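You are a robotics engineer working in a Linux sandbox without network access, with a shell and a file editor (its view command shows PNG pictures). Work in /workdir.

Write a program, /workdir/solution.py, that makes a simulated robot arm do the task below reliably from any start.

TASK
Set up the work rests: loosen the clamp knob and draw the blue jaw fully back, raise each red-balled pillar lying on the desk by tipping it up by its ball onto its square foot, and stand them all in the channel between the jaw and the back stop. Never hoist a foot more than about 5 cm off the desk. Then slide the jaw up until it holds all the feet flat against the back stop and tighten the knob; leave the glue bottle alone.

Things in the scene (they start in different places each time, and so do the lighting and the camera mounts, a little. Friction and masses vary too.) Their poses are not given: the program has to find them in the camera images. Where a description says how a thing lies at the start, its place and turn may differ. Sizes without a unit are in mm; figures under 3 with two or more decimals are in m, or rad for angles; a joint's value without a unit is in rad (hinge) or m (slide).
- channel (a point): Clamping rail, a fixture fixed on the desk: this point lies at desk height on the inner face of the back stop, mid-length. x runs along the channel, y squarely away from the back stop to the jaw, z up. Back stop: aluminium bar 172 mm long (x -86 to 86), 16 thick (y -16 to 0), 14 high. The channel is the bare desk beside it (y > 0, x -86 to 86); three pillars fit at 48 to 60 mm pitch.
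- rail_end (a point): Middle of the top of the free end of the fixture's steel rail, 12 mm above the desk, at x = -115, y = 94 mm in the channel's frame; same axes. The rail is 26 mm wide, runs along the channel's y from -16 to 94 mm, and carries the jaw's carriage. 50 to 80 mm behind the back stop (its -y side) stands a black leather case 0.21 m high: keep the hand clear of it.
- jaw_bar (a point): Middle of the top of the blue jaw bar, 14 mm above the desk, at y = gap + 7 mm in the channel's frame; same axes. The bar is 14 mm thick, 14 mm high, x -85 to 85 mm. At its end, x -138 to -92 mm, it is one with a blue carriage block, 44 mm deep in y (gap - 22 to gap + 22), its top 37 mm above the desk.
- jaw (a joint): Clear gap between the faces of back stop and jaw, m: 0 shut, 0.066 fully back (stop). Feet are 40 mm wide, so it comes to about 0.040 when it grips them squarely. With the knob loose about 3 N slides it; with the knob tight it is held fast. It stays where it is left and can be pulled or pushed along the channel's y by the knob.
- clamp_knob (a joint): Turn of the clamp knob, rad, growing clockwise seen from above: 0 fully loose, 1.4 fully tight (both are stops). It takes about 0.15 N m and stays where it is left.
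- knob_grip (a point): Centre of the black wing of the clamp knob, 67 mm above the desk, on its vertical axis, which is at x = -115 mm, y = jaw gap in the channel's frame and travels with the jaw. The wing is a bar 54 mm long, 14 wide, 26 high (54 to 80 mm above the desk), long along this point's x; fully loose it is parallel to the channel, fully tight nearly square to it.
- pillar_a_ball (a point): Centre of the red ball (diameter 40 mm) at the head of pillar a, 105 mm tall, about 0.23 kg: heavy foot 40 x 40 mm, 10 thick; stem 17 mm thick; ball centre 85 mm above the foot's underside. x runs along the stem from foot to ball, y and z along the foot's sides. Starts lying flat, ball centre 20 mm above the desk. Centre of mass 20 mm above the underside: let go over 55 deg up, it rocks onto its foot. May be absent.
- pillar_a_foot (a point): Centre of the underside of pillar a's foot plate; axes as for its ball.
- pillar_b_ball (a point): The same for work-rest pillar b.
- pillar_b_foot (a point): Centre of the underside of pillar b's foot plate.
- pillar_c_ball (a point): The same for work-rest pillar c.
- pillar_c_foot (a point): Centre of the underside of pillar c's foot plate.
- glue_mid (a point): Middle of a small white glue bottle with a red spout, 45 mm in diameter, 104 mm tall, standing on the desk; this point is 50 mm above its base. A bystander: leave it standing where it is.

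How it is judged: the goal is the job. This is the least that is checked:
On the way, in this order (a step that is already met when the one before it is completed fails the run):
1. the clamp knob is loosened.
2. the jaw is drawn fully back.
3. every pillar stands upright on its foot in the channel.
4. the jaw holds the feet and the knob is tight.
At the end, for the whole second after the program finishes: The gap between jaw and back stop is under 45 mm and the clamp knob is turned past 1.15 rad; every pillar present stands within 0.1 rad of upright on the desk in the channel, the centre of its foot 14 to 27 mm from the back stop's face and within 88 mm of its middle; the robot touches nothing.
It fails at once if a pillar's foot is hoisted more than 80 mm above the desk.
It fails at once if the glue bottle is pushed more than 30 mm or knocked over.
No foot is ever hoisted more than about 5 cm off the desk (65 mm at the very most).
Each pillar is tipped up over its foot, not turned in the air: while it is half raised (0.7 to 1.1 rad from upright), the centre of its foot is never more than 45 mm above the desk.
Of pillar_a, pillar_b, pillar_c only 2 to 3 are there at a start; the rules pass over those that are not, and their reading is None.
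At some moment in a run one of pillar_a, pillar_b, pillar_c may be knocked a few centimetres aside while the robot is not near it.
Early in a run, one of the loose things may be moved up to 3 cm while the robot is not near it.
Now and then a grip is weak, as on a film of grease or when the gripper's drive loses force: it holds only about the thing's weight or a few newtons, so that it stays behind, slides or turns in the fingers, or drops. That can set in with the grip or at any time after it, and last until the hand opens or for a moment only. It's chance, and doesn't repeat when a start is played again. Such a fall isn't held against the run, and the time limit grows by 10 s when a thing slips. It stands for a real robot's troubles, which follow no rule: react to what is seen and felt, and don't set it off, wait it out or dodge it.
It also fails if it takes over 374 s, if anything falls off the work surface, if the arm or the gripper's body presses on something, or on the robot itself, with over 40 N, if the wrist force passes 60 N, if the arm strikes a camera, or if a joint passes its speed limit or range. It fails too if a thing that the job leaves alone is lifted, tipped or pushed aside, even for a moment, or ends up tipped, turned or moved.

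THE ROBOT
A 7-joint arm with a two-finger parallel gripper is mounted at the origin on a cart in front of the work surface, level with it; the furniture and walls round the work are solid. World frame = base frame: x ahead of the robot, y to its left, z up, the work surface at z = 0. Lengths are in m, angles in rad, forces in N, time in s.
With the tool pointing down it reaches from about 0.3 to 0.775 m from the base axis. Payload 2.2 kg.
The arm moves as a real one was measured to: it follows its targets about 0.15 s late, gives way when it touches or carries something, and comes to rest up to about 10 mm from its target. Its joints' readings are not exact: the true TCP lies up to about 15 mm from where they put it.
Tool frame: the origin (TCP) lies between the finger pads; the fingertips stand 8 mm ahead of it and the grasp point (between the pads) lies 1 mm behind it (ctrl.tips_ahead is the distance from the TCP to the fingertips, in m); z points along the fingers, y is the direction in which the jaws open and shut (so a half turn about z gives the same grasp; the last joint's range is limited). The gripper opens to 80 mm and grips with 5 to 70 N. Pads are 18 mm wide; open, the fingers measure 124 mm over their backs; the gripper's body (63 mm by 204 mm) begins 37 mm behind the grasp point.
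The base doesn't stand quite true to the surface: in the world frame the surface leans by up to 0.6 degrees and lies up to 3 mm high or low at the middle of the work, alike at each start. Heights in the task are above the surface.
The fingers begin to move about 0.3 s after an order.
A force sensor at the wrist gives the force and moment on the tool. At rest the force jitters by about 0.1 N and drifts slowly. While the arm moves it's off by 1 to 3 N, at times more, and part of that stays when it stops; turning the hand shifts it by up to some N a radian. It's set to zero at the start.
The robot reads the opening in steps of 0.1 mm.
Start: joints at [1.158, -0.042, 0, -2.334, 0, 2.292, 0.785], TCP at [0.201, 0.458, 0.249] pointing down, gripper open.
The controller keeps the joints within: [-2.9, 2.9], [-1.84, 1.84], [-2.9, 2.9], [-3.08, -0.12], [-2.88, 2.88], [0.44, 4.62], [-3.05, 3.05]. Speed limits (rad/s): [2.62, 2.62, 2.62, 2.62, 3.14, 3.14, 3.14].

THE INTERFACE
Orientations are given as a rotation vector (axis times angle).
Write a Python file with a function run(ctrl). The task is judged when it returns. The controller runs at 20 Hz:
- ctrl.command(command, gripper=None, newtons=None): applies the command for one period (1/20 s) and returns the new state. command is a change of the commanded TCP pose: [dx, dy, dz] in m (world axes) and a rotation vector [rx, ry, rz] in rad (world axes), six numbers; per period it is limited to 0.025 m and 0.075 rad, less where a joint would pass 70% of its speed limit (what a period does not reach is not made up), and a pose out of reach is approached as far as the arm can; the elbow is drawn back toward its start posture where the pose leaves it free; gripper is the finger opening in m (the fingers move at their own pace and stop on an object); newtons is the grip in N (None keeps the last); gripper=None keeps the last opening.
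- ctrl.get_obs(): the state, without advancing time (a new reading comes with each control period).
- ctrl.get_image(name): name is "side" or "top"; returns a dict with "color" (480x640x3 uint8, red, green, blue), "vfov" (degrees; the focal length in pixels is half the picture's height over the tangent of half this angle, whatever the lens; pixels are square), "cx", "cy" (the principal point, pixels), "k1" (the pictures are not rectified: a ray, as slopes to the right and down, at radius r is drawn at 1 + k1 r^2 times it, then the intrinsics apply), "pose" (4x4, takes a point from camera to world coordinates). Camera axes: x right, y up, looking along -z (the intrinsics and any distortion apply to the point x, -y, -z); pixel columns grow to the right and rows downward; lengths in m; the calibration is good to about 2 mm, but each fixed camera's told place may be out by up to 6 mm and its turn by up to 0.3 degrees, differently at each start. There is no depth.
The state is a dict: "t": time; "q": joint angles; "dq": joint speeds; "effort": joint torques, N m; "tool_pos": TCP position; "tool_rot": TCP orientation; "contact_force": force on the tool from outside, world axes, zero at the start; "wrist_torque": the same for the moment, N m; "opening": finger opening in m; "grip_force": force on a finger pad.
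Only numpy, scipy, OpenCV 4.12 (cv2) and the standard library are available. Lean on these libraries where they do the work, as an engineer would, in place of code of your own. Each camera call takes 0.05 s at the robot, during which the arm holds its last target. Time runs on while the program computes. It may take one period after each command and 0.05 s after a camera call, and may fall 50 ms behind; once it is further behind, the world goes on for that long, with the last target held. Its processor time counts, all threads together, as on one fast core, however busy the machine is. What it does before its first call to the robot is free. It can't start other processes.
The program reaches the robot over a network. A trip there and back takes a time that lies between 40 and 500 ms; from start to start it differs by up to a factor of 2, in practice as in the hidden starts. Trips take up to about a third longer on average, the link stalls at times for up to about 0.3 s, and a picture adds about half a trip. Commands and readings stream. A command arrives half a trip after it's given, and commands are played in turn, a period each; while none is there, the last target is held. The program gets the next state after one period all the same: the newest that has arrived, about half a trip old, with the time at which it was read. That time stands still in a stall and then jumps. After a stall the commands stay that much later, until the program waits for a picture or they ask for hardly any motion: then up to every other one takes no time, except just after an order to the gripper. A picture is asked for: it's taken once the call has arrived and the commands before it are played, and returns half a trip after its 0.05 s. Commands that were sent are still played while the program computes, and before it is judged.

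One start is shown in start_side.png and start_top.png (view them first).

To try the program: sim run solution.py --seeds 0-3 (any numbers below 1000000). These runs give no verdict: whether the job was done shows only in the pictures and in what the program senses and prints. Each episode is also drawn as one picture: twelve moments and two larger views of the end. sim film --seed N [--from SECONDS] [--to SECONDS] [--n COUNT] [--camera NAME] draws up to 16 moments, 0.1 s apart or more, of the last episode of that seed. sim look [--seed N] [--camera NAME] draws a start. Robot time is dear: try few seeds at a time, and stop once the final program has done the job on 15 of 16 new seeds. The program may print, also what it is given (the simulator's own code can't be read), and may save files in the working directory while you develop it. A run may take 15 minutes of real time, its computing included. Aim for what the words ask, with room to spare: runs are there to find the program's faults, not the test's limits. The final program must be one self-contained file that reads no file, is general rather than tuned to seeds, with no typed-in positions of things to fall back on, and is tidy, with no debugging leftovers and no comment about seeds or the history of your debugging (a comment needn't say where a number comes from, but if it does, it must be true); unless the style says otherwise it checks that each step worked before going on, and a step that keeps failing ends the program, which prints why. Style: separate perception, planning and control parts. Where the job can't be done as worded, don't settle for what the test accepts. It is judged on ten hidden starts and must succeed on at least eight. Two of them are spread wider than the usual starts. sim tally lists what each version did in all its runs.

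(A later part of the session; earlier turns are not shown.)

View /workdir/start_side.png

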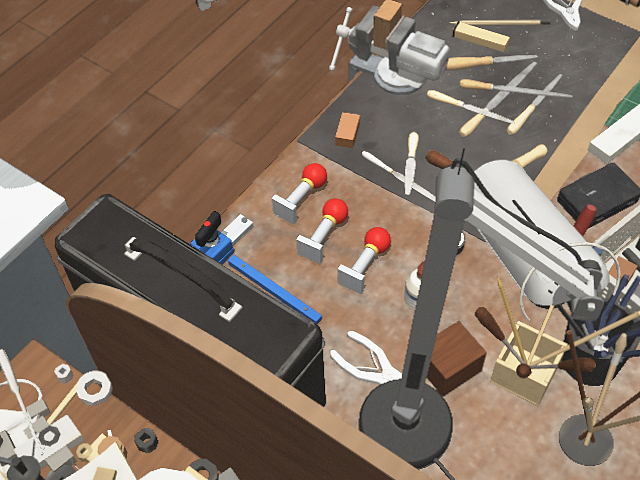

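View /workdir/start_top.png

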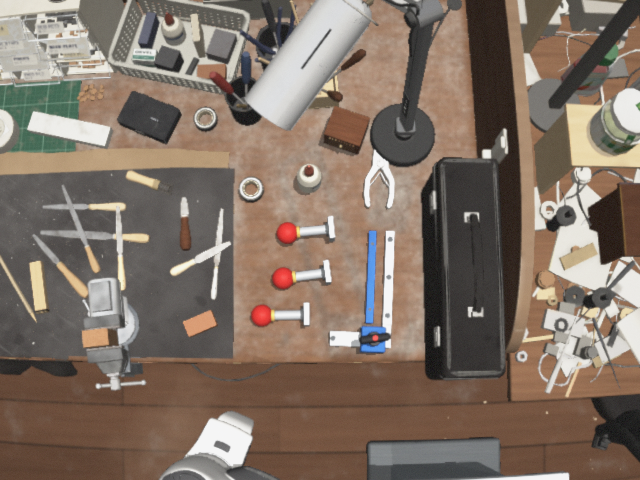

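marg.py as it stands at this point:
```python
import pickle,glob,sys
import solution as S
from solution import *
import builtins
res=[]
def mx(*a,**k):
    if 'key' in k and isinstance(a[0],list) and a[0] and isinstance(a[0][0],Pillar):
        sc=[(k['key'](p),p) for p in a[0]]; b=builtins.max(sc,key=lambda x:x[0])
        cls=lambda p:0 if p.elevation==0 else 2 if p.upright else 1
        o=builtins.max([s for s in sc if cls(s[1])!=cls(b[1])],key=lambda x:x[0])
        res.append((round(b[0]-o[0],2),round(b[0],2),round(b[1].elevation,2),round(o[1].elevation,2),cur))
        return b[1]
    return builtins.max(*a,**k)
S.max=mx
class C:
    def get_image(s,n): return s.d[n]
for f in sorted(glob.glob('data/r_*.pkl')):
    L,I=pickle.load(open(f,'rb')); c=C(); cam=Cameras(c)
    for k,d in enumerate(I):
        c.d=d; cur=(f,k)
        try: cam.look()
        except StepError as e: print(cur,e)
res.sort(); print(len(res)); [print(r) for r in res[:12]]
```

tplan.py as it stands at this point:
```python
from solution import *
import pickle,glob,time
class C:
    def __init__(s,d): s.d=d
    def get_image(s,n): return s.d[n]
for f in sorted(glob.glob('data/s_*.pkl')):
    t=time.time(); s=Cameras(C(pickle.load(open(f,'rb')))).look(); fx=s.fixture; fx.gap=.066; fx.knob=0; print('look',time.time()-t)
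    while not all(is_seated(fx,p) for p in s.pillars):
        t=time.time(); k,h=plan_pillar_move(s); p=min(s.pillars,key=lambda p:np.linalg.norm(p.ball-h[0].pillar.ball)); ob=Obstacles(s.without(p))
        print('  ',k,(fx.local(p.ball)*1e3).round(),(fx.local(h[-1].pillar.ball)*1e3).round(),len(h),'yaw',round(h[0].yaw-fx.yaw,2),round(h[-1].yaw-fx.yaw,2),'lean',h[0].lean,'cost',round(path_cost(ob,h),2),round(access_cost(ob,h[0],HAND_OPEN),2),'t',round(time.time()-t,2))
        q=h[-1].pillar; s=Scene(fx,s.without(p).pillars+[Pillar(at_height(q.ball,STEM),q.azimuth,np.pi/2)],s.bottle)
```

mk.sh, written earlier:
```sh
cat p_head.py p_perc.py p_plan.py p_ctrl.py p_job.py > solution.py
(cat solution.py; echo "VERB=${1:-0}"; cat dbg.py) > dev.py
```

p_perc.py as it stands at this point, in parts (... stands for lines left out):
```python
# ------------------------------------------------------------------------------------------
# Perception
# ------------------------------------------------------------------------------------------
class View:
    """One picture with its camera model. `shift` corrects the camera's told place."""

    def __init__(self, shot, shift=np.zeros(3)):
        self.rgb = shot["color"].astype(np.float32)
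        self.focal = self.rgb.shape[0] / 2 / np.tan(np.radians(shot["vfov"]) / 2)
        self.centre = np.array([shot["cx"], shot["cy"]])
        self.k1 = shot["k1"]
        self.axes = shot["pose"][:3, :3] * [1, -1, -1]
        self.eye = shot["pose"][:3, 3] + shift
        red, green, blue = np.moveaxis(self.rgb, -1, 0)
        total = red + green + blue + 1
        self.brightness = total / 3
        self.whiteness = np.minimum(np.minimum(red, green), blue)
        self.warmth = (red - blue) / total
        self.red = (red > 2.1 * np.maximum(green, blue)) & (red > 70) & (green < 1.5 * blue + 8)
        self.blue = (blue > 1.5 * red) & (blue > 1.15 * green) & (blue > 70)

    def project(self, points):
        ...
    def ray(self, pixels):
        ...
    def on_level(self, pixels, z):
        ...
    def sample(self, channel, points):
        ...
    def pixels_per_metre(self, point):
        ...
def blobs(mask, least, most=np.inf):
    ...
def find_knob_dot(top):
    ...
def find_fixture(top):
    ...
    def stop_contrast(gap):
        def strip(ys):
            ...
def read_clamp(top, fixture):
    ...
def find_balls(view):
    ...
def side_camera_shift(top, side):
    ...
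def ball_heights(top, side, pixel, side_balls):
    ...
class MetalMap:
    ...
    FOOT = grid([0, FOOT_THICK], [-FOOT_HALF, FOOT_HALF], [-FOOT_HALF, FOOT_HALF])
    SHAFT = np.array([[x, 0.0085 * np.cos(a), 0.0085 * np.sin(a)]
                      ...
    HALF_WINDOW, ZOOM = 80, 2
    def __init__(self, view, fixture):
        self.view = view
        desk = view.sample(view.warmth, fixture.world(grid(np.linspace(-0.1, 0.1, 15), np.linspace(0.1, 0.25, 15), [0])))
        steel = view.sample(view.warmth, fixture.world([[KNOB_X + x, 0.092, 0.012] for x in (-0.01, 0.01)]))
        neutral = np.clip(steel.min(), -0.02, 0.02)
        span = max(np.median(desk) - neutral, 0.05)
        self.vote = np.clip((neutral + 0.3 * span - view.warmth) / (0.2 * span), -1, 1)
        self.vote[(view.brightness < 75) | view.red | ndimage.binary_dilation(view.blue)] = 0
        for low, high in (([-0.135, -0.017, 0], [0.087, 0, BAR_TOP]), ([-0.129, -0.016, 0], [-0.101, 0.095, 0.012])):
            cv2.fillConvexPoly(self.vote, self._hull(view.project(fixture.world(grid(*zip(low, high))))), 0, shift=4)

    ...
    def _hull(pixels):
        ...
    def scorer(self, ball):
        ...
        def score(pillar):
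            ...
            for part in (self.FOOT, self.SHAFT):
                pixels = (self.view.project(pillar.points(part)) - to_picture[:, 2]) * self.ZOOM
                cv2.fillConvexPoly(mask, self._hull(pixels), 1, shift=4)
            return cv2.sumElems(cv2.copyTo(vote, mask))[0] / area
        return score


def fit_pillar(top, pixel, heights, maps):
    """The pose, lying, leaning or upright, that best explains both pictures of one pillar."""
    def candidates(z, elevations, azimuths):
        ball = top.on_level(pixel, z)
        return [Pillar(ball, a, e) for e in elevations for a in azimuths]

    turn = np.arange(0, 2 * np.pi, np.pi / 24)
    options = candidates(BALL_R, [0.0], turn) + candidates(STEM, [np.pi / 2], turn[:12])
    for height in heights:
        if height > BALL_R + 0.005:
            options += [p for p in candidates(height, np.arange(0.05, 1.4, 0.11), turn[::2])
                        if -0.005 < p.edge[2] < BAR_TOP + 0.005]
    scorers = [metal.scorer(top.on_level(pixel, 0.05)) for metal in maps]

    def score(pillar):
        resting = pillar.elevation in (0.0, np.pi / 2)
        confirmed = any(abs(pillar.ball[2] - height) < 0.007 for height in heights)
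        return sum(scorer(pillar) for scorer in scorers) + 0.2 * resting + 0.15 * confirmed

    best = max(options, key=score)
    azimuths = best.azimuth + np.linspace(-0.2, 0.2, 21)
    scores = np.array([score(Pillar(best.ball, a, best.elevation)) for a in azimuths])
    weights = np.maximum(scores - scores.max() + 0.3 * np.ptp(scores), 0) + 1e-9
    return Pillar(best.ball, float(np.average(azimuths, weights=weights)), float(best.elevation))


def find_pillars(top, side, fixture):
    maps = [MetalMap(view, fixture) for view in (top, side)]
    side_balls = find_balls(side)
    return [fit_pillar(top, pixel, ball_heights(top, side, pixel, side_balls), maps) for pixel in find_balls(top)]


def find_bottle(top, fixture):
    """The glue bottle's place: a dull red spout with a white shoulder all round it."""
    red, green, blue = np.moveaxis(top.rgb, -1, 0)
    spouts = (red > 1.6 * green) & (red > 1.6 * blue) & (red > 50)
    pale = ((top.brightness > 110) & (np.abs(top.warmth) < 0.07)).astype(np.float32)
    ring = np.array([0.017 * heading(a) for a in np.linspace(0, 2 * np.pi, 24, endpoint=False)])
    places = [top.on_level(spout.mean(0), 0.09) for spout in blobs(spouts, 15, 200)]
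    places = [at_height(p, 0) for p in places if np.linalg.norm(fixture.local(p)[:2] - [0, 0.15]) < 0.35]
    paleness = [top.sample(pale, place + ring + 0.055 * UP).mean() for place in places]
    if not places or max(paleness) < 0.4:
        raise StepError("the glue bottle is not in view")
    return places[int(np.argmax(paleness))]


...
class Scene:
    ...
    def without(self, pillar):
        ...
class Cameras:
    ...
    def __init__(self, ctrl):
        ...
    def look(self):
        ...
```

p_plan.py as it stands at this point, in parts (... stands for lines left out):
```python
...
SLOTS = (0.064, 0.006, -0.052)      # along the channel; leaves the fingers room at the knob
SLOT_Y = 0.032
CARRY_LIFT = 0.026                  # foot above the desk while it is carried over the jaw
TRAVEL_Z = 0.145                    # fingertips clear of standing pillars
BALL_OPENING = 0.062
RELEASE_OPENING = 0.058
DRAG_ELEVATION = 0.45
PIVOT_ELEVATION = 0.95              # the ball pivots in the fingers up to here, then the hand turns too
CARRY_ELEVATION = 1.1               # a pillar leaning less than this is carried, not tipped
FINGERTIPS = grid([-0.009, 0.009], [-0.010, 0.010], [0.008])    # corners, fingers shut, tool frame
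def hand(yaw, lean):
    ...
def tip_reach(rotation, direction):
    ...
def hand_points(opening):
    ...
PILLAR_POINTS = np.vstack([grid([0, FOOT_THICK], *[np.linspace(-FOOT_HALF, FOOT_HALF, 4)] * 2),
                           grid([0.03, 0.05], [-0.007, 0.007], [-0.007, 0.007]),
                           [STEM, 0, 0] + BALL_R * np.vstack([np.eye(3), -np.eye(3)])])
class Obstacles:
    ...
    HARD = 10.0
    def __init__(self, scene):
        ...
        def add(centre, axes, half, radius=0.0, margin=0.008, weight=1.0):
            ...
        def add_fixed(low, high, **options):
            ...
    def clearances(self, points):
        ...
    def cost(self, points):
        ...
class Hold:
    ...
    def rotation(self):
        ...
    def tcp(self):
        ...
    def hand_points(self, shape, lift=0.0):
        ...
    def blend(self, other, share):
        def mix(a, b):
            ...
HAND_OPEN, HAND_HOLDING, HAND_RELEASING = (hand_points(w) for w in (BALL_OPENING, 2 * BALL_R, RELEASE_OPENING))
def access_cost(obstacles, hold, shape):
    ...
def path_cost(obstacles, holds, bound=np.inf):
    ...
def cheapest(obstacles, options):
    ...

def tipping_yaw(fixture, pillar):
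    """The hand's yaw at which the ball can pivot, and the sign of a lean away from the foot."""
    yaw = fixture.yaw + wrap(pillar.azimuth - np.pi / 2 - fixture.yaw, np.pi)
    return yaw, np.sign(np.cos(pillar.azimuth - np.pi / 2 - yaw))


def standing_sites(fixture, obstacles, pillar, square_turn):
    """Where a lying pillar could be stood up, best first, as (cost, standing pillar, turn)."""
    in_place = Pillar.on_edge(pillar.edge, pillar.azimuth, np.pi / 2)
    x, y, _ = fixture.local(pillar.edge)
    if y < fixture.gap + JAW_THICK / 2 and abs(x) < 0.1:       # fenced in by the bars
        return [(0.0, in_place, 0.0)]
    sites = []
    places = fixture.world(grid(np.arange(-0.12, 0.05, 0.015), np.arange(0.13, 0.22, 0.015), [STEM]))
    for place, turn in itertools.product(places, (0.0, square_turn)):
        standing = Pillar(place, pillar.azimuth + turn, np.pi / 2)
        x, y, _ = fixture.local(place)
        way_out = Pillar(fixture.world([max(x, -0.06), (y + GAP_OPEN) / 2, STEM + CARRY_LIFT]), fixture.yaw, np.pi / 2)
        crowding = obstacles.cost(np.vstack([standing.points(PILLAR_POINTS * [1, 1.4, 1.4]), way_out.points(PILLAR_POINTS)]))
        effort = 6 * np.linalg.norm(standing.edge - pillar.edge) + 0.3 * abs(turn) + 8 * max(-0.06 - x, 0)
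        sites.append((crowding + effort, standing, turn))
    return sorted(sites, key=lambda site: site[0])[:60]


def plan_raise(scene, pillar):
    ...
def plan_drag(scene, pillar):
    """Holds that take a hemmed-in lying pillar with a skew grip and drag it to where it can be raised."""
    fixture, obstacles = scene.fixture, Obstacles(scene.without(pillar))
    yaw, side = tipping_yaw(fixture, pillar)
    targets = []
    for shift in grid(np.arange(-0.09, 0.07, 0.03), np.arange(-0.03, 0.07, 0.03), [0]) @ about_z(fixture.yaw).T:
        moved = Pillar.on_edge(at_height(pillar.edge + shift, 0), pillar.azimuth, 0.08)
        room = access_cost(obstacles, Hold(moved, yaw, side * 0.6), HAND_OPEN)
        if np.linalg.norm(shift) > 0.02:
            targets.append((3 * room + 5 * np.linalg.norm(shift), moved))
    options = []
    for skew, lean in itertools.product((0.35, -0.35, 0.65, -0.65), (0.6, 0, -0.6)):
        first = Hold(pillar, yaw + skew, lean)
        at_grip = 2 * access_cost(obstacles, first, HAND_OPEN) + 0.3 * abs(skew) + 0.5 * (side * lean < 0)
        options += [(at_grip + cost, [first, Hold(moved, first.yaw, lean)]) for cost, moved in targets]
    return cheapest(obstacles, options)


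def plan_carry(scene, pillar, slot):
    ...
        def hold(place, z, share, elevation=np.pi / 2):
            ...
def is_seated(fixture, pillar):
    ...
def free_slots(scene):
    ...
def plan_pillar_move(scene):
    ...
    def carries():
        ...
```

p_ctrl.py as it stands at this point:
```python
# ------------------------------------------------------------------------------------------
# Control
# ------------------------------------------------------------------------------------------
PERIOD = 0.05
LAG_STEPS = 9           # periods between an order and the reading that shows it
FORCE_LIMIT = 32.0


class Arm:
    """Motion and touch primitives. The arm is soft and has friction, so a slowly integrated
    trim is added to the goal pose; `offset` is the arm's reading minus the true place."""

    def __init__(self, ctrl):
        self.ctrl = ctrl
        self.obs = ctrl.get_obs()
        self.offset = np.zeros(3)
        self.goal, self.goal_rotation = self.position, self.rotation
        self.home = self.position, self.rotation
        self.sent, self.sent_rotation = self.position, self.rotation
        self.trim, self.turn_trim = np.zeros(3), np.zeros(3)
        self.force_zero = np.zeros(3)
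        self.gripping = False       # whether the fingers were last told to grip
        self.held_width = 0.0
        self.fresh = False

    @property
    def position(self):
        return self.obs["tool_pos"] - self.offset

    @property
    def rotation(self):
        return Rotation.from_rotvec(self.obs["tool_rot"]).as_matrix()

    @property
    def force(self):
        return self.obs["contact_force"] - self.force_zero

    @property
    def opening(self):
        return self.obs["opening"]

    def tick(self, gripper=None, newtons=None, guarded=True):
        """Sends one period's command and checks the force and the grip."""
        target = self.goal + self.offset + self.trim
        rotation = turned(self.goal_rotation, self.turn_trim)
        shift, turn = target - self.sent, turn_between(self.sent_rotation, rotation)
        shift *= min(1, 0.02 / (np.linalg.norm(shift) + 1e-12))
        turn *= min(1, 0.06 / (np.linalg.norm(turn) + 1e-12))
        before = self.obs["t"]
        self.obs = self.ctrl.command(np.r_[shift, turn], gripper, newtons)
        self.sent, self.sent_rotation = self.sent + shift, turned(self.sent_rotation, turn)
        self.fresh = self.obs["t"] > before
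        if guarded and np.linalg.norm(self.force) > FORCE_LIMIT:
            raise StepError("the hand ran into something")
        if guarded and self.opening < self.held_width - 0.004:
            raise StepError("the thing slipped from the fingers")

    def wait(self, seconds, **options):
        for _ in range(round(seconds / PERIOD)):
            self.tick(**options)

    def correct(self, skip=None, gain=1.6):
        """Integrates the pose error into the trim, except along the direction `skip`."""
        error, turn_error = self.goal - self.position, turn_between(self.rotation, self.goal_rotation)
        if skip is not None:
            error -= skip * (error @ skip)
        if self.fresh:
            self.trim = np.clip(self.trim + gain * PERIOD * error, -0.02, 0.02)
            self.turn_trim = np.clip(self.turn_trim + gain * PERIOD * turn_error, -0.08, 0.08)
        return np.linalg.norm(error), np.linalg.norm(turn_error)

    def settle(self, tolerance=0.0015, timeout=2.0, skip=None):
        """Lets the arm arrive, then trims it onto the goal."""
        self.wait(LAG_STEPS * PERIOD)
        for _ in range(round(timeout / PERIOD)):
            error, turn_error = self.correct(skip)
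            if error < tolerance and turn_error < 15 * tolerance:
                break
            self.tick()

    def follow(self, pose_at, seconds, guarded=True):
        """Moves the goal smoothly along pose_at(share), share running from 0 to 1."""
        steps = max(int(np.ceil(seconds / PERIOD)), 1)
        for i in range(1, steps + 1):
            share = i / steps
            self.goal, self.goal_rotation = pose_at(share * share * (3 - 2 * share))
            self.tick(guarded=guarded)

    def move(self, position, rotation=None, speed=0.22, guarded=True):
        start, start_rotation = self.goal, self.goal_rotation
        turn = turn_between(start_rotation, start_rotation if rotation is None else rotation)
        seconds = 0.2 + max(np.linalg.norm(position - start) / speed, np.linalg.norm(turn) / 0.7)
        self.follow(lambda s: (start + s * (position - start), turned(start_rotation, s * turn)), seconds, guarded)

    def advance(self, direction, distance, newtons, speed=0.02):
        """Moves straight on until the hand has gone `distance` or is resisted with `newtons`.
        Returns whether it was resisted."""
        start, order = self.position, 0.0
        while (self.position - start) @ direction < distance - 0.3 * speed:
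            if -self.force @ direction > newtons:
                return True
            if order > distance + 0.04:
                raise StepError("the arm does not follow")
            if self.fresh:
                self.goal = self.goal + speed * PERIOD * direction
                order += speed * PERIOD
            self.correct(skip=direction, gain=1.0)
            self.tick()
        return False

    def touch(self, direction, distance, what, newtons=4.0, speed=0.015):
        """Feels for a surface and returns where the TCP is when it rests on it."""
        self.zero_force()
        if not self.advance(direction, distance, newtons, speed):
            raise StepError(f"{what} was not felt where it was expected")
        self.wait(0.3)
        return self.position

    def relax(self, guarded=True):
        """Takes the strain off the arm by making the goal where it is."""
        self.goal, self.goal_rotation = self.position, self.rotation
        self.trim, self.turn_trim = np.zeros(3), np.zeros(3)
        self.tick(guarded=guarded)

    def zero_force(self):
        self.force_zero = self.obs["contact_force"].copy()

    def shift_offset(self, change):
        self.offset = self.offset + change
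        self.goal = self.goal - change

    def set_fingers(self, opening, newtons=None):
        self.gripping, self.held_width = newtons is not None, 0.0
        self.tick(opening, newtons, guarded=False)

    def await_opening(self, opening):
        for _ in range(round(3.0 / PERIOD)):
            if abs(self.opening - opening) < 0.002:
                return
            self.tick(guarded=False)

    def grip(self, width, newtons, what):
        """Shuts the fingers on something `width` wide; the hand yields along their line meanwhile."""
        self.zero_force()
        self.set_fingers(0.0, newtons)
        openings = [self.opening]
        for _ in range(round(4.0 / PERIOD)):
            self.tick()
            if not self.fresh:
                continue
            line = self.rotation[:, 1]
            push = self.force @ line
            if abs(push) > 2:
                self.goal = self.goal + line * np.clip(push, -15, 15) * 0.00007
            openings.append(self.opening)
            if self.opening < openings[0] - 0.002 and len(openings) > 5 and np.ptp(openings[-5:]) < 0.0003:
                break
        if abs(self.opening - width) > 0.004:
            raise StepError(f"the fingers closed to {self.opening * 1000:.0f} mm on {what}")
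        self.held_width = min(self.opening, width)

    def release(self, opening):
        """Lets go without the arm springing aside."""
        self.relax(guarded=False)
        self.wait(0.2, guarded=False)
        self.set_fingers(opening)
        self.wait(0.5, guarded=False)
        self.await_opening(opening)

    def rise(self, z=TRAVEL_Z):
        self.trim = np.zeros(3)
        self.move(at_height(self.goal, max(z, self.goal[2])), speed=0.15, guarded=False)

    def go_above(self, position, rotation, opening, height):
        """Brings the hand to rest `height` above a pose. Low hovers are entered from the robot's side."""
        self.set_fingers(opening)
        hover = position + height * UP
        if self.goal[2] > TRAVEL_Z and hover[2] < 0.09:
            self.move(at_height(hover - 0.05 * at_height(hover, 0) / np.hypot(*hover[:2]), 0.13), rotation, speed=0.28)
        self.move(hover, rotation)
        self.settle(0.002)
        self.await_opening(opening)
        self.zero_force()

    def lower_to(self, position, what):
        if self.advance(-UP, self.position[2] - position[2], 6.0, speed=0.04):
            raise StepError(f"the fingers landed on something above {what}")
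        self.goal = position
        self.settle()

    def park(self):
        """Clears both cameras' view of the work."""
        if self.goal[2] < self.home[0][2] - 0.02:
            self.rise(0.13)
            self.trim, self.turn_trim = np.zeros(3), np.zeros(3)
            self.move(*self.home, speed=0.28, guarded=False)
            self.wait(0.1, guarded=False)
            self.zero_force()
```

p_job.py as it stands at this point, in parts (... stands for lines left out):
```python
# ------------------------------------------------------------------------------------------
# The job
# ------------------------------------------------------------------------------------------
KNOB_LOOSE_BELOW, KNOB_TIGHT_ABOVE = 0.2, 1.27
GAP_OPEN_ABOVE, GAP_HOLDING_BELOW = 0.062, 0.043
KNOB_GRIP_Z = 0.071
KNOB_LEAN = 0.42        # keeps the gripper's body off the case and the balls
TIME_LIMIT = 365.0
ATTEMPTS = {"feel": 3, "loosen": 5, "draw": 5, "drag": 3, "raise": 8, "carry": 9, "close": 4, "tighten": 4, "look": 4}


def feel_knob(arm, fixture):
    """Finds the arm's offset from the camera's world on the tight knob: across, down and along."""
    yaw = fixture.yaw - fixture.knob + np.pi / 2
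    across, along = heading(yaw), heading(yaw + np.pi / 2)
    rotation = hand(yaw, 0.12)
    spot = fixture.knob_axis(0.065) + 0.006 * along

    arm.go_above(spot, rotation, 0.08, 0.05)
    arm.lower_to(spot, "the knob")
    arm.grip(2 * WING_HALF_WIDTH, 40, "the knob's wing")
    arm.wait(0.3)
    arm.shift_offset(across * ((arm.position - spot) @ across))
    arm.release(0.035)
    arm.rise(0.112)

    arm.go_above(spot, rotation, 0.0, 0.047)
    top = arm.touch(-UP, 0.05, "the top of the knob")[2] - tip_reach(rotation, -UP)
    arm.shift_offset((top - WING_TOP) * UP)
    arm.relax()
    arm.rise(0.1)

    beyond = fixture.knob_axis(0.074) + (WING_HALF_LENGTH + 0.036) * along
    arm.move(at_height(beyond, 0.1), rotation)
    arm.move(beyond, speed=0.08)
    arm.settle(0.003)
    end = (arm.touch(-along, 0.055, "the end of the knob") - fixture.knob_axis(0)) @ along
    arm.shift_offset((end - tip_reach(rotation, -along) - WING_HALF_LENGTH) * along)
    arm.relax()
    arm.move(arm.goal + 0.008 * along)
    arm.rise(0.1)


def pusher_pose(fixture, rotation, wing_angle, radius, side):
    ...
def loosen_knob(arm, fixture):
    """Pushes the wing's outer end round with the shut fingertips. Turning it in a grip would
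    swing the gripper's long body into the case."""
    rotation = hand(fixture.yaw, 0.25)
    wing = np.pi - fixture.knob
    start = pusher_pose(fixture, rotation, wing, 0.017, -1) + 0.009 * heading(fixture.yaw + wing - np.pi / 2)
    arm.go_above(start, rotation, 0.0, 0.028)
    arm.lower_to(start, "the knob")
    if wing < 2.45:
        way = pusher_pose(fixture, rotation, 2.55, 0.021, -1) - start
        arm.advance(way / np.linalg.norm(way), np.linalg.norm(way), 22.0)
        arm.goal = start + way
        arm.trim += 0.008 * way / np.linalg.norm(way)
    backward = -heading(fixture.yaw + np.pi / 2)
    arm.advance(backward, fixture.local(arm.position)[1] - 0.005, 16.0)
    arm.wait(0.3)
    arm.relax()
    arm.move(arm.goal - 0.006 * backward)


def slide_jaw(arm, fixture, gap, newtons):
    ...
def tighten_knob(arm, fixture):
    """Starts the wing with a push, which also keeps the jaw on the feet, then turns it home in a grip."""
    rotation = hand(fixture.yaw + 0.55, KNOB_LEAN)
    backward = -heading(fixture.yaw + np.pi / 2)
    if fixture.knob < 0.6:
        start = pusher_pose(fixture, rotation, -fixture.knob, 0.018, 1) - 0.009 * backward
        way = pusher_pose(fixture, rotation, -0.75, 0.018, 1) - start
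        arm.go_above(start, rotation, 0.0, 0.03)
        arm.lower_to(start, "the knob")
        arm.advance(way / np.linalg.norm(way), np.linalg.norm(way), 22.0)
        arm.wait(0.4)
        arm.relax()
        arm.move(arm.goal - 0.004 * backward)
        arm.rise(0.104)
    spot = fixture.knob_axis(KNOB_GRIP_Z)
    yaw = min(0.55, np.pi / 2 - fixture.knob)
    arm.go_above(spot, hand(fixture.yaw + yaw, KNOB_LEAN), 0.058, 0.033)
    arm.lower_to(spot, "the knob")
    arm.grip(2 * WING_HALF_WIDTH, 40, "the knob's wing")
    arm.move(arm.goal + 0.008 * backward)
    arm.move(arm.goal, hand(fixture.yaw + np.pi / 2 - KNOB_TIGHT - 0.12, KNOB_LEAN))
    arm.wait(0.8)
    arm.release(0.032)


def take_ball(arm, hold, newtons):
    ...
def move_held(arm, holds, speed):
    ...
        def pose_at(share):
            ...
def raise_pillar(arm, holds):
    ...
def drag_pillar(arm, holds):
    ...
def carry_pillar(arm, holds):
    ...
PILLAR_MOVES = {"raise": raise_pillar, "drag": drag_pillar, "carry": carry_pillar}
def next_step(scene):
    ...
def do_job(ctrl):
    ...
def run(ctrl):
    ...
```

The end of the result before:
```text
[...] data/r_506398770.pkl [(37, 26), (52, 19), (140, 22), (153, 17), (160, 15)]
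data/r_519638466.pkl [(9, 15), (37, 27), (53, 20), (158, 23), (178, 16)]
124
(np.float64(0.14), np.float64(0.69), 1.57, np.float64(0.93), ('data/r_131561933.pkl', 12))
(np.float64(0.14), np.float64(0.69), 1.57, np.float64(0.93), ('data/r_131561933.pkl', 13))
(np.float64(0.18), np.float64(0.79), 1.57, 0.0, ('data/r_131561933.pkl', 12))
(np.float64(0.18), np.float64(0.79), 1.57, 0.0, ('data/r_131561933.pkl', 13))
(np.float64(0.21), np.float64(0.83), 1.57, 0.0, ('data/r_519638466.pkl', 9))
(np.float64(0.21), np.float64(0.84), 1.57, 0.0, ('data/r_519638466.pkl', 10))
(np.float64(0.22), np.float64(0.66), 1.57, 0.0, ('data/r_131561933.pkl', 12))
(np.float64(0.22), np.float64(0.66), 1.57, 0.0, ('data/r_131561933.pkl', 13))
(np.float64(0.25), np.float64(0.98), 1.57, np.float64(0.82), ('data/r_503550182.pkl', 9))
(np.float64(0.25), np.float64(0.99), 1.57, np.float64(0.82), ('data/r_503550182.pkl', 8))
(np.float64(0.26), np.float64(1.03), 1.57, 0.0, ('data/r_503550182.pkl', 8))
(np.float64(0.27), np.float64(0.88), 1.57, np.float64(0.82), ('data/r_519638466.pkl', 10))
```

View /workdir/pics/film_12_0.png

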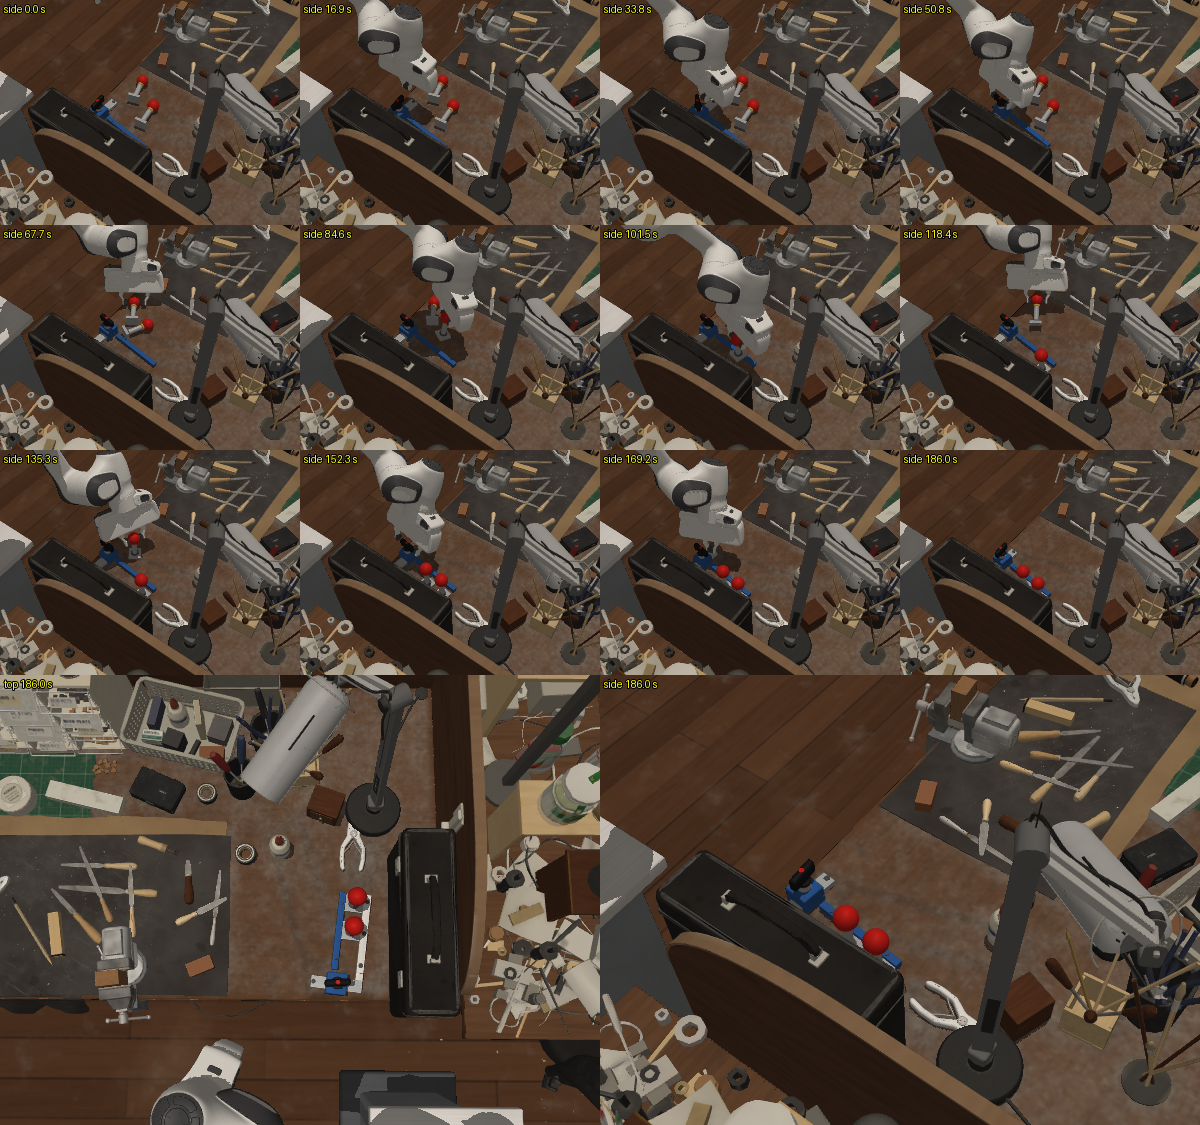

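```bash
cd /workdir; python3 - <<'E'
def sub(s,a,b):
    assert a in s,a
    return s.replace(a,b)
def cut(s,a,b,new):
    i=s.index(a); j=s.index(b,i); return s[:i]+new+s[j:]
s=open('p_perc.py').read()
s=sub(s,"shift=np.zeros(3)","shift=0.0")
s=cut(s,"        desk = view.sample","def fit_pillar",'''        desk = fixture.world(grid(np.linspace(-0.1, 0.1, 15), np.linspace(0.1, 0.25, 15), [0]))
        rail = fixture.world([[KNOB_X + x, 0.092, 0.012] for x in (-0.01, 0.01)])
        neutral = np.clip(view.sample(view.warmth, rail).min(), -0.02, 0.02)
        span = max(np.median(view.sample(view.warmth, desk)) - neutral, 0.05)
        self.vote = np.clip((neutral + 0.3 * span - view.warmth) / (0.2 * span), -1, 1)

        # The case with its grey rim, the balls and the fixture's own metal say nothing either way.
        dark = (view.brightness < 75).astype(np.uint8)
        case = cv2.dilate(cv2.morphologyEx(dark * (self.vote > -0.5), cv2.MORPH_OPEN, np.ones((5, 5))), np.ones((13, 13)))
        self.vote[(dark > 0) | ((case > 0) & (view.brightness < 150)) | view.red | ndimage.binary_dilation(view.blue)] = 0
        self.vote[ndimage.binary_erosion(view.blue)] = -1
        for low, high in (([-0.135, -0.017, 0], [0.087, 0, BAR_TOP]), ([-0.129, -0.016, 0], [-0.101, 0.095, 0.012])):
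            self._fill(self.vote, view.project(fixture.world(grid(*zip(low, high)))), 0)

    @staticmethod
    def _fill(picture, pixels, value):
        cv2.fillConvexPoly(picture, cv2.convexHull(np.round(pixels * 16).astype(np.int32)), value, shift=4)

    def scorer(self, ball, others):
        """A function that scores pillars whose ball is near `ball`, leaving out what `others` explain."""
        vote = self.vote.copy()
        for other, part in itertools.product(others, (self.FOOT, self.SHAFT)):
            self._fill(vote, self.view.project(other.points(part)), 0)
        corner, size = self.view.project(ball) - self.HALF_WINDOW, 2 * self.HALF_WINDOW * self.ZOOM
        vote = cv2.warpAffine(vote, np.c_[np.eye(2) / self.ZOOM, corner], (size, size),
                              flags=cv2.INTER_LINEAR | cv2.WARP_INVERSE_MAP)
        area = (self.ZOOM * self.view.pixels_per_metre(ball) * 2 * FOOT_HALF) ** 2

        def score(pillar):
            mask = np.zeros((size, size), np.uint8)
            for part in (self.FOOT, self.SHAFT):
                self._fill(mask, (self.view.project(pillar.points(part)) - corner) * self.ZOOM, 1)
            return cv2.sumElems(cv2.copyTo(vote, mask))[0] / area
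        return score


''')
s=sub(s,"def fit_pillar(top, pixel, heights, maps):","def fit_pillar(top, pixel, heights, maps, others):")
s=sub(s,"metal.scorer(top.on_level(pixel, 0.05))","metal.scorer(top.on_level(pixel, 0.05), others)")
s=sub(s,"0.15 * confirmed","0.25 * confirmed")
s=cut(s,"def find_pillars","def find_bottle",'''def find_pillars(top, side, fixture):
    """All pillars. Each is fitted twice, the second time knowing where its neighbours are."""
    maps = [MetalMap(view, fixture) for view in (top, side)]
    side_balls = find_balls(side)
    balls = [(pixel, ball_heights(top, side, pixel, side_balls)) for pixel in find_balls(top)]
    pillars = [fit_pillar(top, pixel, heights, maps, []) for pixel, heights in balls]
    for i, (pixel, heights) in enumerate(balls):
        pillars[i] = fit_pillar(top, pixel, heights, maps, pillars[:i] + pillars[i + 1:])
    return pillars


''')
open('p_perc.py','w').write(s)

s=open('p_plan.py').read()
s=sub(s,"def standing_sites(",'''def front_limit(fixture):
    """The rail is near the desk's front edge: nothing is put down nearer to the robot than this."""
    return fixture.world([KNOB_X, 0, 0])[0] + 0.01


def standing_sites(''')
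s=sub(s,"itertools.product(places, (0.0, square_turn))","itertools.product(places[places[:, 0] > front_limit(fixture)], (0.0, square_turn))")
s=sub(s,"        if np.linalg.norm(shift) > 0.02:\n","""        on_desk = shift[0] > -0.005 or min(moved.ball[0], moved.foot[0]) > front_limit(fixture)
        if on_desk and np.linalg.norm(shift) > 0.02:
""")
open('p_plan.py','w').write(s)

s=open('p_ctrl.py').read()
s=sub(s,"FORCE_LIMIT = 32.0","FORCE_LIMIT = 35.0")
s=sub(s,"""            if self.opening < openings[0] - 0.002 and len(openings) > 5 and np.ptp(openings[-5:]) < 0.0003:
""","""            at_rest = self.opening < openings[0] - 0.002 and len(openings) > 5 and np.ptp(openings[-5:]) < 0.0003
            if at_rest and (abs(push) < 2 or self.opening < width + 0.001):
""")
open('p_ctrl.py','w').write(s)

s=open('p_job.py').read()
s=sub(s,"0.062, 0.043","0.062, 0.042")
s=sub(s,"""    arm.grip(2 * WING_HALF_WIDTH, 40, "the knob's wing")
    arm.wait(0.3)""","""    arm.grip(2 * WING_HALF_WIDTH, 15, "the knob's wing")
    arm.wait(0.3)""")
s=sub(s,"- 0.005, 16.0)","- 0.005, 16.0, speed=0.014)")
s=sub(s,'"drag": 3','"drag": 4')
open('p_job.py','w').write(s)
E
sh mk.sh 0; python3 marg.py; python3 tplan.py | grep look
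cat > inj.py <<'E'

_mh=move_held; _cnt={'c':0,'r':0}
def move_held(arm,holds,speed):
    fx=_FX[0]; drop=None
    if speed==0.08:
        _cnt['c']+=1; y={1:0.082,3:0.058,5:0.072}.get(_cnt['c'])
        if y: drop=lambda: fx.local(arm.position)[1]<y+0.022
    elif len(holds)==4:
        _cnt['r']+=1
        if _cnt['r']==2: drop=lambda: arm.position[2]>0.055
    t=arm.tick; done=[]
    def tk(*a,**k):
        if drop and not done and drop():
            done.append(1); print('  INJECT drop',round(arm.obs['t'],1)); t(0.052); 
            for _ in range(9): t()
            return t(0.0,10)
        return t(*a,**k)
    arm.tick=tk
    try: _mh(arm,holds,speed)
    finally: del arm.tick
E
cat dev.py inj.py > devinj.py; sim run devinj.py --seeds 5,7
```

```text
248
(np.float64(0.26), np.float64(0.77), 1.57, np.float64(0.71), ('data/r_131561933.pkl', 13))
(np.float64(0.27), np.float64(0.79), 1.57, np.float64(0.71), ('data/r_131561933.pkl', 12))
(np.float64(0.29), np.float64(0.7), 1.57, np.float64(0.93), ('data/r_131561933.pkl', 12))
(np.float64(0.3), np.float64(0.69), 1.57, np.float64(0.93), ('data/r_131561933.pkl', 13))
(np.float64(0.3), np.float64(0.77), 1.57, np.float64(1.37), ('data/r_131561933.pkl', 13))
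(np.float64(0.3), np.float64(0.79), 1.57, np.float64(1.37), ('data/r_131561933.pkl', 12))
(np.float64(0.31), np.float64(0.92), 1.57, np.float64(0.82), ('data/r_503550182.pkl', 8))
(np.float64(0.32), np.float64(0.65), 1.57, 0.0, ('data/r_131561933.pkl', 12))
(np.float64(0.32), np.float64(0.65), 1.57, np.float64(1.37), ('data/r_131561933.pkl', 12))
(np.float64(0.32), np.float64(0.65), 1.57, np.float64(1.37), ('data/r_131561933.pkl', 13))
(np.float64(0.32), np.float64(0.65), 1.57, np.float64(1.37), ('data/r_131561933.pkl', 13))
(np.float64(0.32), np.float64(0.69), 1.57, np.float64(1.37), ('data/r_131561933.pkl', 13))
look 0.26496005058288574
look 0.20772671699523926
look 0.20789361000061035
look 0.2054576873779297
look 0.2570183277130127
look 0.20740962028503418
seed 5: ran (230.46 s, 7.12 s of it while the program computed)
  peaks (forces smoothed over 0.04 s; joint_speed as a share of its limit): {'wrist_N': 22.67, 'joint_speed': 0.56}
  printed:
      look gap 6.5 knob 1.33 [-18.0, 179.0, 20.0] az 1.95 el 0.00 | [-137.0, 191.0, 20.0] az 1.93 el 0.00 | [61.0, 165.0, 20.0] az 1.79 el 0.00 | bottle [165.0, 114.0]
      0.0 s: feel
       offset [6.4, 1.1, 0.0]
       offset [6.4, 1.1, 6.5]
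       offset [6.7, -0.6, 6.5]
      look gap 6.6 knob 1.34 [-18.0, 179.0, 20.0] az 1.95 el 0.00 | [-137.0, 192.0, 20.0] az 1.93 el 0.00 | [61.0, 165.0, 20.0] az 1.79 el 0.00 | bottle [164.0, 114.0]
     23.5 s: loosen
      look gap -0.4 knob 0.01 [-137.0, 192.0, 20.0] az 1.93 el 0.00 | [-18.0, 179.0, 20.0] az 1.95 el 0.00 | [61.0, 165.0, 20.0] az 1.79 el 0.00 | bottle [164.0, 114.0]
     36.9 s: draw
      look gap 65.3 knob 0.03 [-18.0, 179.0, 20.0] az 1.94 el 0.00 | [-137.0, 192.0, 20.0] az 1.92 el 0.00 | [63.0, 167.0, 20.0] az 1.77 el 0.00 | bottle [164.0, 114.0]
      plan raise [-137.0, 192.0, 20.0] -> [-60.0, 130.0, 85.0] n 4 yaw 0.35 0.35 lean 0.6 cpu 0.3
     51.2 s: raise
      look gap 64.9 knob 0.03 [-59.0, 131.0, 85.0] az 0.37 el 1.57 | [-18.0, 179.0, 20.0] az 1.94 el 0.00 | [107.0, 162.0, 20.0] az 1.26 el 0.00 | bottle [164.0, 114.0]
      plan carry [-59.0, 131.0, 85.0] -> [64.0, 32.0, 111.0] n 4 yaw 0.37 0.0 lean 0.2 cpu 0.0
     70.2 s: carry
      INJECT drop 80.1
     81.3 s: carry failed: the thing slipped from the fingers
      look gap 65.0 knob 0.03 [-18.0, 179.0, 20.0] az 1.94 el 0.00 | [-60.0, -43.0, 20.0] az -1.55 el 0.00 | [107.0, 162.0, 20.0] az 1.26 el 0.00 | bottle [164.0, 114.0]
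      plan raise [-18.0, 179.0, 20.0] -> [15.0, 130.0, 85.0] n 4 yaw 0.37 0.37 lean 0.6 cpu 0.1
     84.7 s: raise
      INJECT drop 94.8
     96.0 s: raise failed: the thing slipped from the fingers
      look gap 65.2 knob 0.03 [-60.0, -43.0, 20.0] az -1.55 el 0.00 | [-21.0, 235.0, 20.0] az -1.42 el 0.00 | [107.0, 162.0, 20.0] az 1.26 el 0.00 | bottle [164.0, 114.0]
      plan raise [-21.0, 235.0, 20.0] -> [30.0, 205.0, 85.0] n 4 yaw 0.15 0.0 lean -0.3 cpu 0.3
     99.5 s: raise
      look gap 35.1 knob 0.04 [37.0, 199.0, 85.0] az -0.40 el 1.57 | [-61.0, -50.0, 20.0] az -1.56 el 0.00 | [136.0, 170.0, 20.0] az 0.86 el 0.00 | bottle [164.0, 114.0]
    121.1 s: draw
      look gap 65.5 knob -0.00 [37.0, 199.0, 85.0] az -0.41 el 1.57 | [-61.0, -50.0, 20.0] az -1.56 el 0.00 | [136.0, 170.0, 20.0] az 0.86 el 0.00 | bottle [164.0, 114.0]
      plan carry [37.0, 199.0, 85.0] -> [64.0, 32.0, 111.0] n 4 yaw -0.41 0.0 lean 0.2 cpu 0.0
    134.9 s: carry
      look gap 65.5 knob -0.00 [62.0, 31.0, 85.0] az -0.02 el 1.57 | [-61.0, -50.0, 20.0] az -1.57 el 0.00 | [136.0, 170.0, 20.0] az 0.86 el 0.00 | bottle [164.0, 114.0]
      plan drag [136.0, 170.0, 20.0] -> [135.0, 228.0, 27.0] n 2 yaw -0.06 -0.06 lean 0.6 cpu 0.1
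    154.0 s: drag
    164.8 s: drag failed: the fingers closed to 30 mm on the ball
      look gap 65.6 knob -0.00 [62.0, 31.0, 85.0] az -0.02 el 1.57 | [-61.0, -50.0, 20.0] az -1.56 el 0.00 | [103.0, 187.0, 20.0] az 1.29 el 0.00 | bottle [162.0, 108.0]
      plan raise [103.0, 187.0, 20.0] -> [45.0, 130.0, 85.0] n 4 yaw -0.28 -0.28 lean 0.6 cpu 0.1
    168.9 s: raise
    175.6 s: raise failed: the fingers landed on something above the ball
      look gap 65.5 knob -0.00 [62.0, 31.0, 85.0] az -0.02 el 1.57 | [-61.0, -50.0, 20.0] az -1.56 el 0.00 | [108.0, 190.0, 20.0] az 1.28 el 0.00 | bottle [163.0, 108.0]
      plan raise [108.0, 190.0, 20.0] -> [45.0, 130.0, 85.0] n 4 yaw -0.29 -0.29 lean 0.6 cpu 0.1
    178.3 s: raise
    185.2 s: raise failed: the fingers landed on something above the ball
      look gap 65.6 knob -0.00 [62.0, 31.0, 85.0] az -0.02 el 1.57 | [-61.0, -50.0, 20.0] az -1.56 el 0.00 | [118.0, 196.0, 20.0] az 1.29 el 0.00 | bottle [163.0, 108.0]
      plan raise [118.0, 196.0, 20.0] -> [45.0, 130.0, 85.0] n 4 yaw -0.28 -0.28 lean 0.6 cpu 0.1
    187.9 s: raise
    195.2 s: raise failed: the fingers landed on something above the ball
      look gap 65.7 knob -0.01 [62.0, 31.0, 85.0] az -0.01 el 1.57 | [-61.0, -50.0, 20.0] az -1.56 el 0.00 | [131.0, 168.0, 20.0] az 1.22 el 0.00 | bottle [163.0, 108.0]
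      plan drag [131.0, 168.0, 20.0] -> [100.0, 196.0, 27.0] n 2 yaw -0.0 -0.0 lean 0.6 cpu 0.1
    197.9 s: drag
    205.1 s: drag failed: the fingers landed on something above the ball
      look gap 65.5 knob -0.00 [62.0, 31.0, 85.0] az -0.02 el 1.57 | [-61.0, -50.0, 20.0] az -1.56 el 0.00 | [127.0, 169.0, 20.0] az 1.26 el 0.00 | bottle [162.0, 108.0]
      plan drag [127.0, 169.0, 20.0] -> [96.0, 197.0, 27.0] n 2 yaw 0.04 0.04 lean 0.6 cpu 0.1
    207.9 s: drag
    215.0 s: drag failed: the fingers landed on something above the ball
      look gap 65.4 knob -0.00 [62.0, 31.0, 85.0] az -0.02 el 1.57 | [-61.0, -50.0, 20.0] az -1.56 el 0.00 | [126.0, 165.0, 20.0] az 1.27 el 0.00 | bottle [168.0, 108.0]
      plan drag [126.0, 165.0, 20.0] -> [125.0, 193.0, 27.0] n 2 yaw 0.05 0.05 lean 0.6 cpu 0.1
    217.8 s: drag
    225.1 s: drag failed: the fingers landed on something above the ball
      look gap 65.5 knob -0.00 [62.0, 31.0, 85.0] az -0.02 el 1.57 | [-61.0, -50.0, 20.0] az -1.56 el 0.00 | [121.0, 163.0, 20.0] az 1.30 el 0.00 | bottle [173.0, 110.0]
      plan drag [121.0, 163.0, 20.0] -> [120.0, 191.0, 27.0] n 2 yaw 0.08 0.08 lean 0.6 cpu 0.1
    Stopped: the step 'drag' keeps failing: the fingers landed on something above the ball.
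    /workdir/data/r_989923333.pkl
seed 7: ran (270.55 s, 7.98 s of it while the program computed)
  peaks (forces smoothed over 0.04 s; joint_speed as a share of its limit): {'wrist_N': 22.49, 'joint_speed': 0.42}
  printed:
      look gap 13.0 knob 1.38 [61.0, 166.0, 20.0] az 1.78 el 0.00 | [-86.0, 220.0, 20.0] az 1.54 el 0.00 | [-26.0, 181.0, 20.0] az 1.51 el 0.00 | bottle [182.0, 127.0]
      0.0 s: feel
       offset [3.2, 0.4, 0.0]
       offset [3.2, 0.4, 6.4]
       offset [3.3, -0.8, 6.4]
      look gap 13.0 knob 1.38 [61.0, 166.0, 20.0] az 1.78 el 0.00 | [-26.0, 181.0, 20.0] az 1.51 el 0.00 | [-86.0, 219.0, 20.0] az 1.54 el 0.00 | bottle [182.0, 126.0]
     24.4 s: loosen
      look gap -0.5 knob 0.00 [-146.0, 184.0, 20.0] az 1.50 el 0.00 | [61.0, 166.0, 20.0] az 1.77 el 0.00 | [-26.0, 182.0, 20.0] az 1.51 el 0.00 | bottle [182.0, 126.0]
     40.2 s: draw
      look gap 65.3 knob -0.00 [-146.0, 184.0, 20.0] az 1.50 el 0.00 | [-26.0, 182.0, 20.0] az 1.51 el 0.00 | [63.0, 168.0, 20.0] az 1.75 el 0.00 | bottle [182.0, 126.0]
      plan raise [-26.0, 182.0, 20.0] -> [-30.0, 130.0, 85.0] n 4 yaw -0.06 -0.06 lean 0.6 cpu 0.3
     57.3 s: raise
      look gap 65.5 knob -0.00 [-31.0, 128.0, 85.0] az -0.07 el 1.57 | [-146.0, 184.0, 20.0] az 1.50 el 0.00 | [63.0, 168.0, 20.0] az 1.75 el 0.00 | bottle [182.0, 127.0]
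      plan carry [-31.0, 128.0, 85.0] -> [64.0, 32.0, 111.0] n 4 yaw -0.07 0.0 lean 0.2 cpu 0.0
     74.1 s: carry
      INJECT drop 83.6
     84.8 s: carry failed: the thing slipped from the fingers
      look gap 65.7 knob -0.00 [-146.0, 184.0, 20.0] az 1.50 el 0.00 | [63.0, 167.0, 20.0] az 1.76 el 0.00 | [-26.0, 199.0, 20.0] az 1.53 el 0.00 | bottle [182.0, 126.0]
      plan raise [-26.0, 199.0, 20.0] -> [-30.0, 130.0, 85.0] n 4 yaw -0.04 -0.04 lean 0.6 cpu 0.3
     88.3 s: raise
      INJECT drop 97.6
     98.8 s: raise failed: the thing slipped from the fingers
      look gap 65.3 knob 0.00 [-27.0, 125.0, 85.0] az -0.02 el 1.57 | [-146.0, 184.0, 20.0] az 1.50 el 0.00 | [63.0, 167.0, 20.0] az 1.75 el 0.00 | bottle [182.0, 126.0]
      plan carry [-27.0, 125.0, 85.0] -> [64.0, 32.0, 111.0] n 4 yaw -0.02 0.0 lean 0.2 cpu 0.0
    102.4 s: carry
      look gap 65.3 knob 0.00 [64.0, 32.0, 85.0] az -0.02 el 1.57 | [-146.0, 184.0, 20.0] az 1.50 el 0.00 | [63.0, 167.0, 20.0] az 1.76 el 0.00 | bottle [182.0, 126.0]
      plan raise [63.0, 167.0, 20.0] -> [45.0, 130.0, 85.0] n 4 yaw 0.18 0.18 lean 0.6 cpu 0.2
    120.8 s: raise
      look gap 65.7 knob -0.00 [64.0, 32.0, 85.0] az -0.02 el 1.57 | [45.0, 128.0, 85.0] az 0.13 el 1.57 | [-146.0, 184.0, 20.0] az 1.50 el 0.00 | bottle [182.0, 126.0]
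      plan carry [45.0, 128.0, 85.0] -> [6.0, 32.0, 111.0] n 3 yaw 0.73 0.6 lean 0.5 cpu 0.0
    138.3 s: carry
      INJECT drop 150.7
    151.9 s: carry failed: the thing slipped from the fingers
      look gap 65.3 knob -0.00 [-6.0, 39.0, 85.0] az -0.23 el 1.57 | [64.0, 32.0, 85.0] az -0.02 el 1.57 | [-146.0, 184.0, 20.0] az 1.50 el 0.00 | bottle [182.0, 126.0]
      plan carry [-6.0, 39.0, 85.0] -> [6.0, 32.0, 111.0] n 3 yaw 0.37 0.6 lean 0.5 cpu 0.0
    155.5 s: carry
      look gap 65.3 knob 0.00 [64.0, 32.0, 85.0] az -0.02 el 1.57 | [6.0, 30.0, 85.0] az 0.04 el 1.57 | [-146.0, 184.0, 20.0] az 1.50 el 0.00 | bottle [182.0, 126.0]
      plan raise [-146.0, 184.0, 20.0] -> [-60.0, 130.0, 85.0] n 4 yaw -0.07 -0.07 lean 0.6 cpu 0.1
    175.8 s: raise
      look gap 65.3 knob 0.00 [64.0, 32.0, 85.0] az -0.03 el 1.57 | [-60.0, 133.0, 85.0] az -0.06 el 1.57 | [6.0, 30.0, 85.0] az 0.04 el 1.57 | bottle [182.0, 126.0]
      plan carry [-60.0, 133.0, 85.0] -> [-52.0, 32.0, 111.0] n 3 yaw 0.54 0.6 lean 0.5 cpu 0.0
    195.1 s: carry
      INJECT drop 207.3
    208.7 s: carry failed: the thing slipped from the fingers
      look gap 65.3 knob -0.00 [64.0, 32.0, 85.0] az -0.03 el 1.57 | [-64.0, 41.0, 85.0] az -0.08 el 1.57 | [6.0, 30.0, 85.0] az 0.04 el 1.57 | bottle [182.0, 126.0]
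      plan carry [-64.0, 41.0, 85.0] -> [-52.0, 32.0, 111.0] n 3 yaw 0.52 0.6 lean 0.5 cpu 0.0
    212.3 s: carry
      look gap 65.3 knob -0.00 [-53.0, 32.0, 85.0] az -0.03 el 1.57 | [64.0, 32.0, 85.0] az -0.03 el 1.57 | [6.0, 30.0, 85.0] az 0.04 el 1.57 | bottle [182.0, 126.0]
    230.0 s: close
      look gap 39.7 knob -0.00 [6.0, 20.0, 85.0] az 0.01 el 1.57 | [64.0, 20.0, 85.0] az 0.01 el 1.57 | [-52.0, 20.0, 85.0] az 0.05 el 1.57 | bottle [182.0, 126.0]
    245.0 s: tighten
      look gap 39.7 knob 1.39 [64.0, 20.0, 85.0] az 0.01 el 1.57 | [6.0, 20.0, 85.0] az 0.00 el 1.57 | [-52.0, 20.0, 85.0] az 0.01 el 1.57 | bottle [182.0, 126.0]
    Done: the pillars stand clamped in the channel.
    /workdir/data/r_5982556.pkl
seed 5 drawn, picture: /workdir/pics/film_14_5.png
seed 7 drawn, picture: /workdir/pics/film_14_7.png
2 run
```

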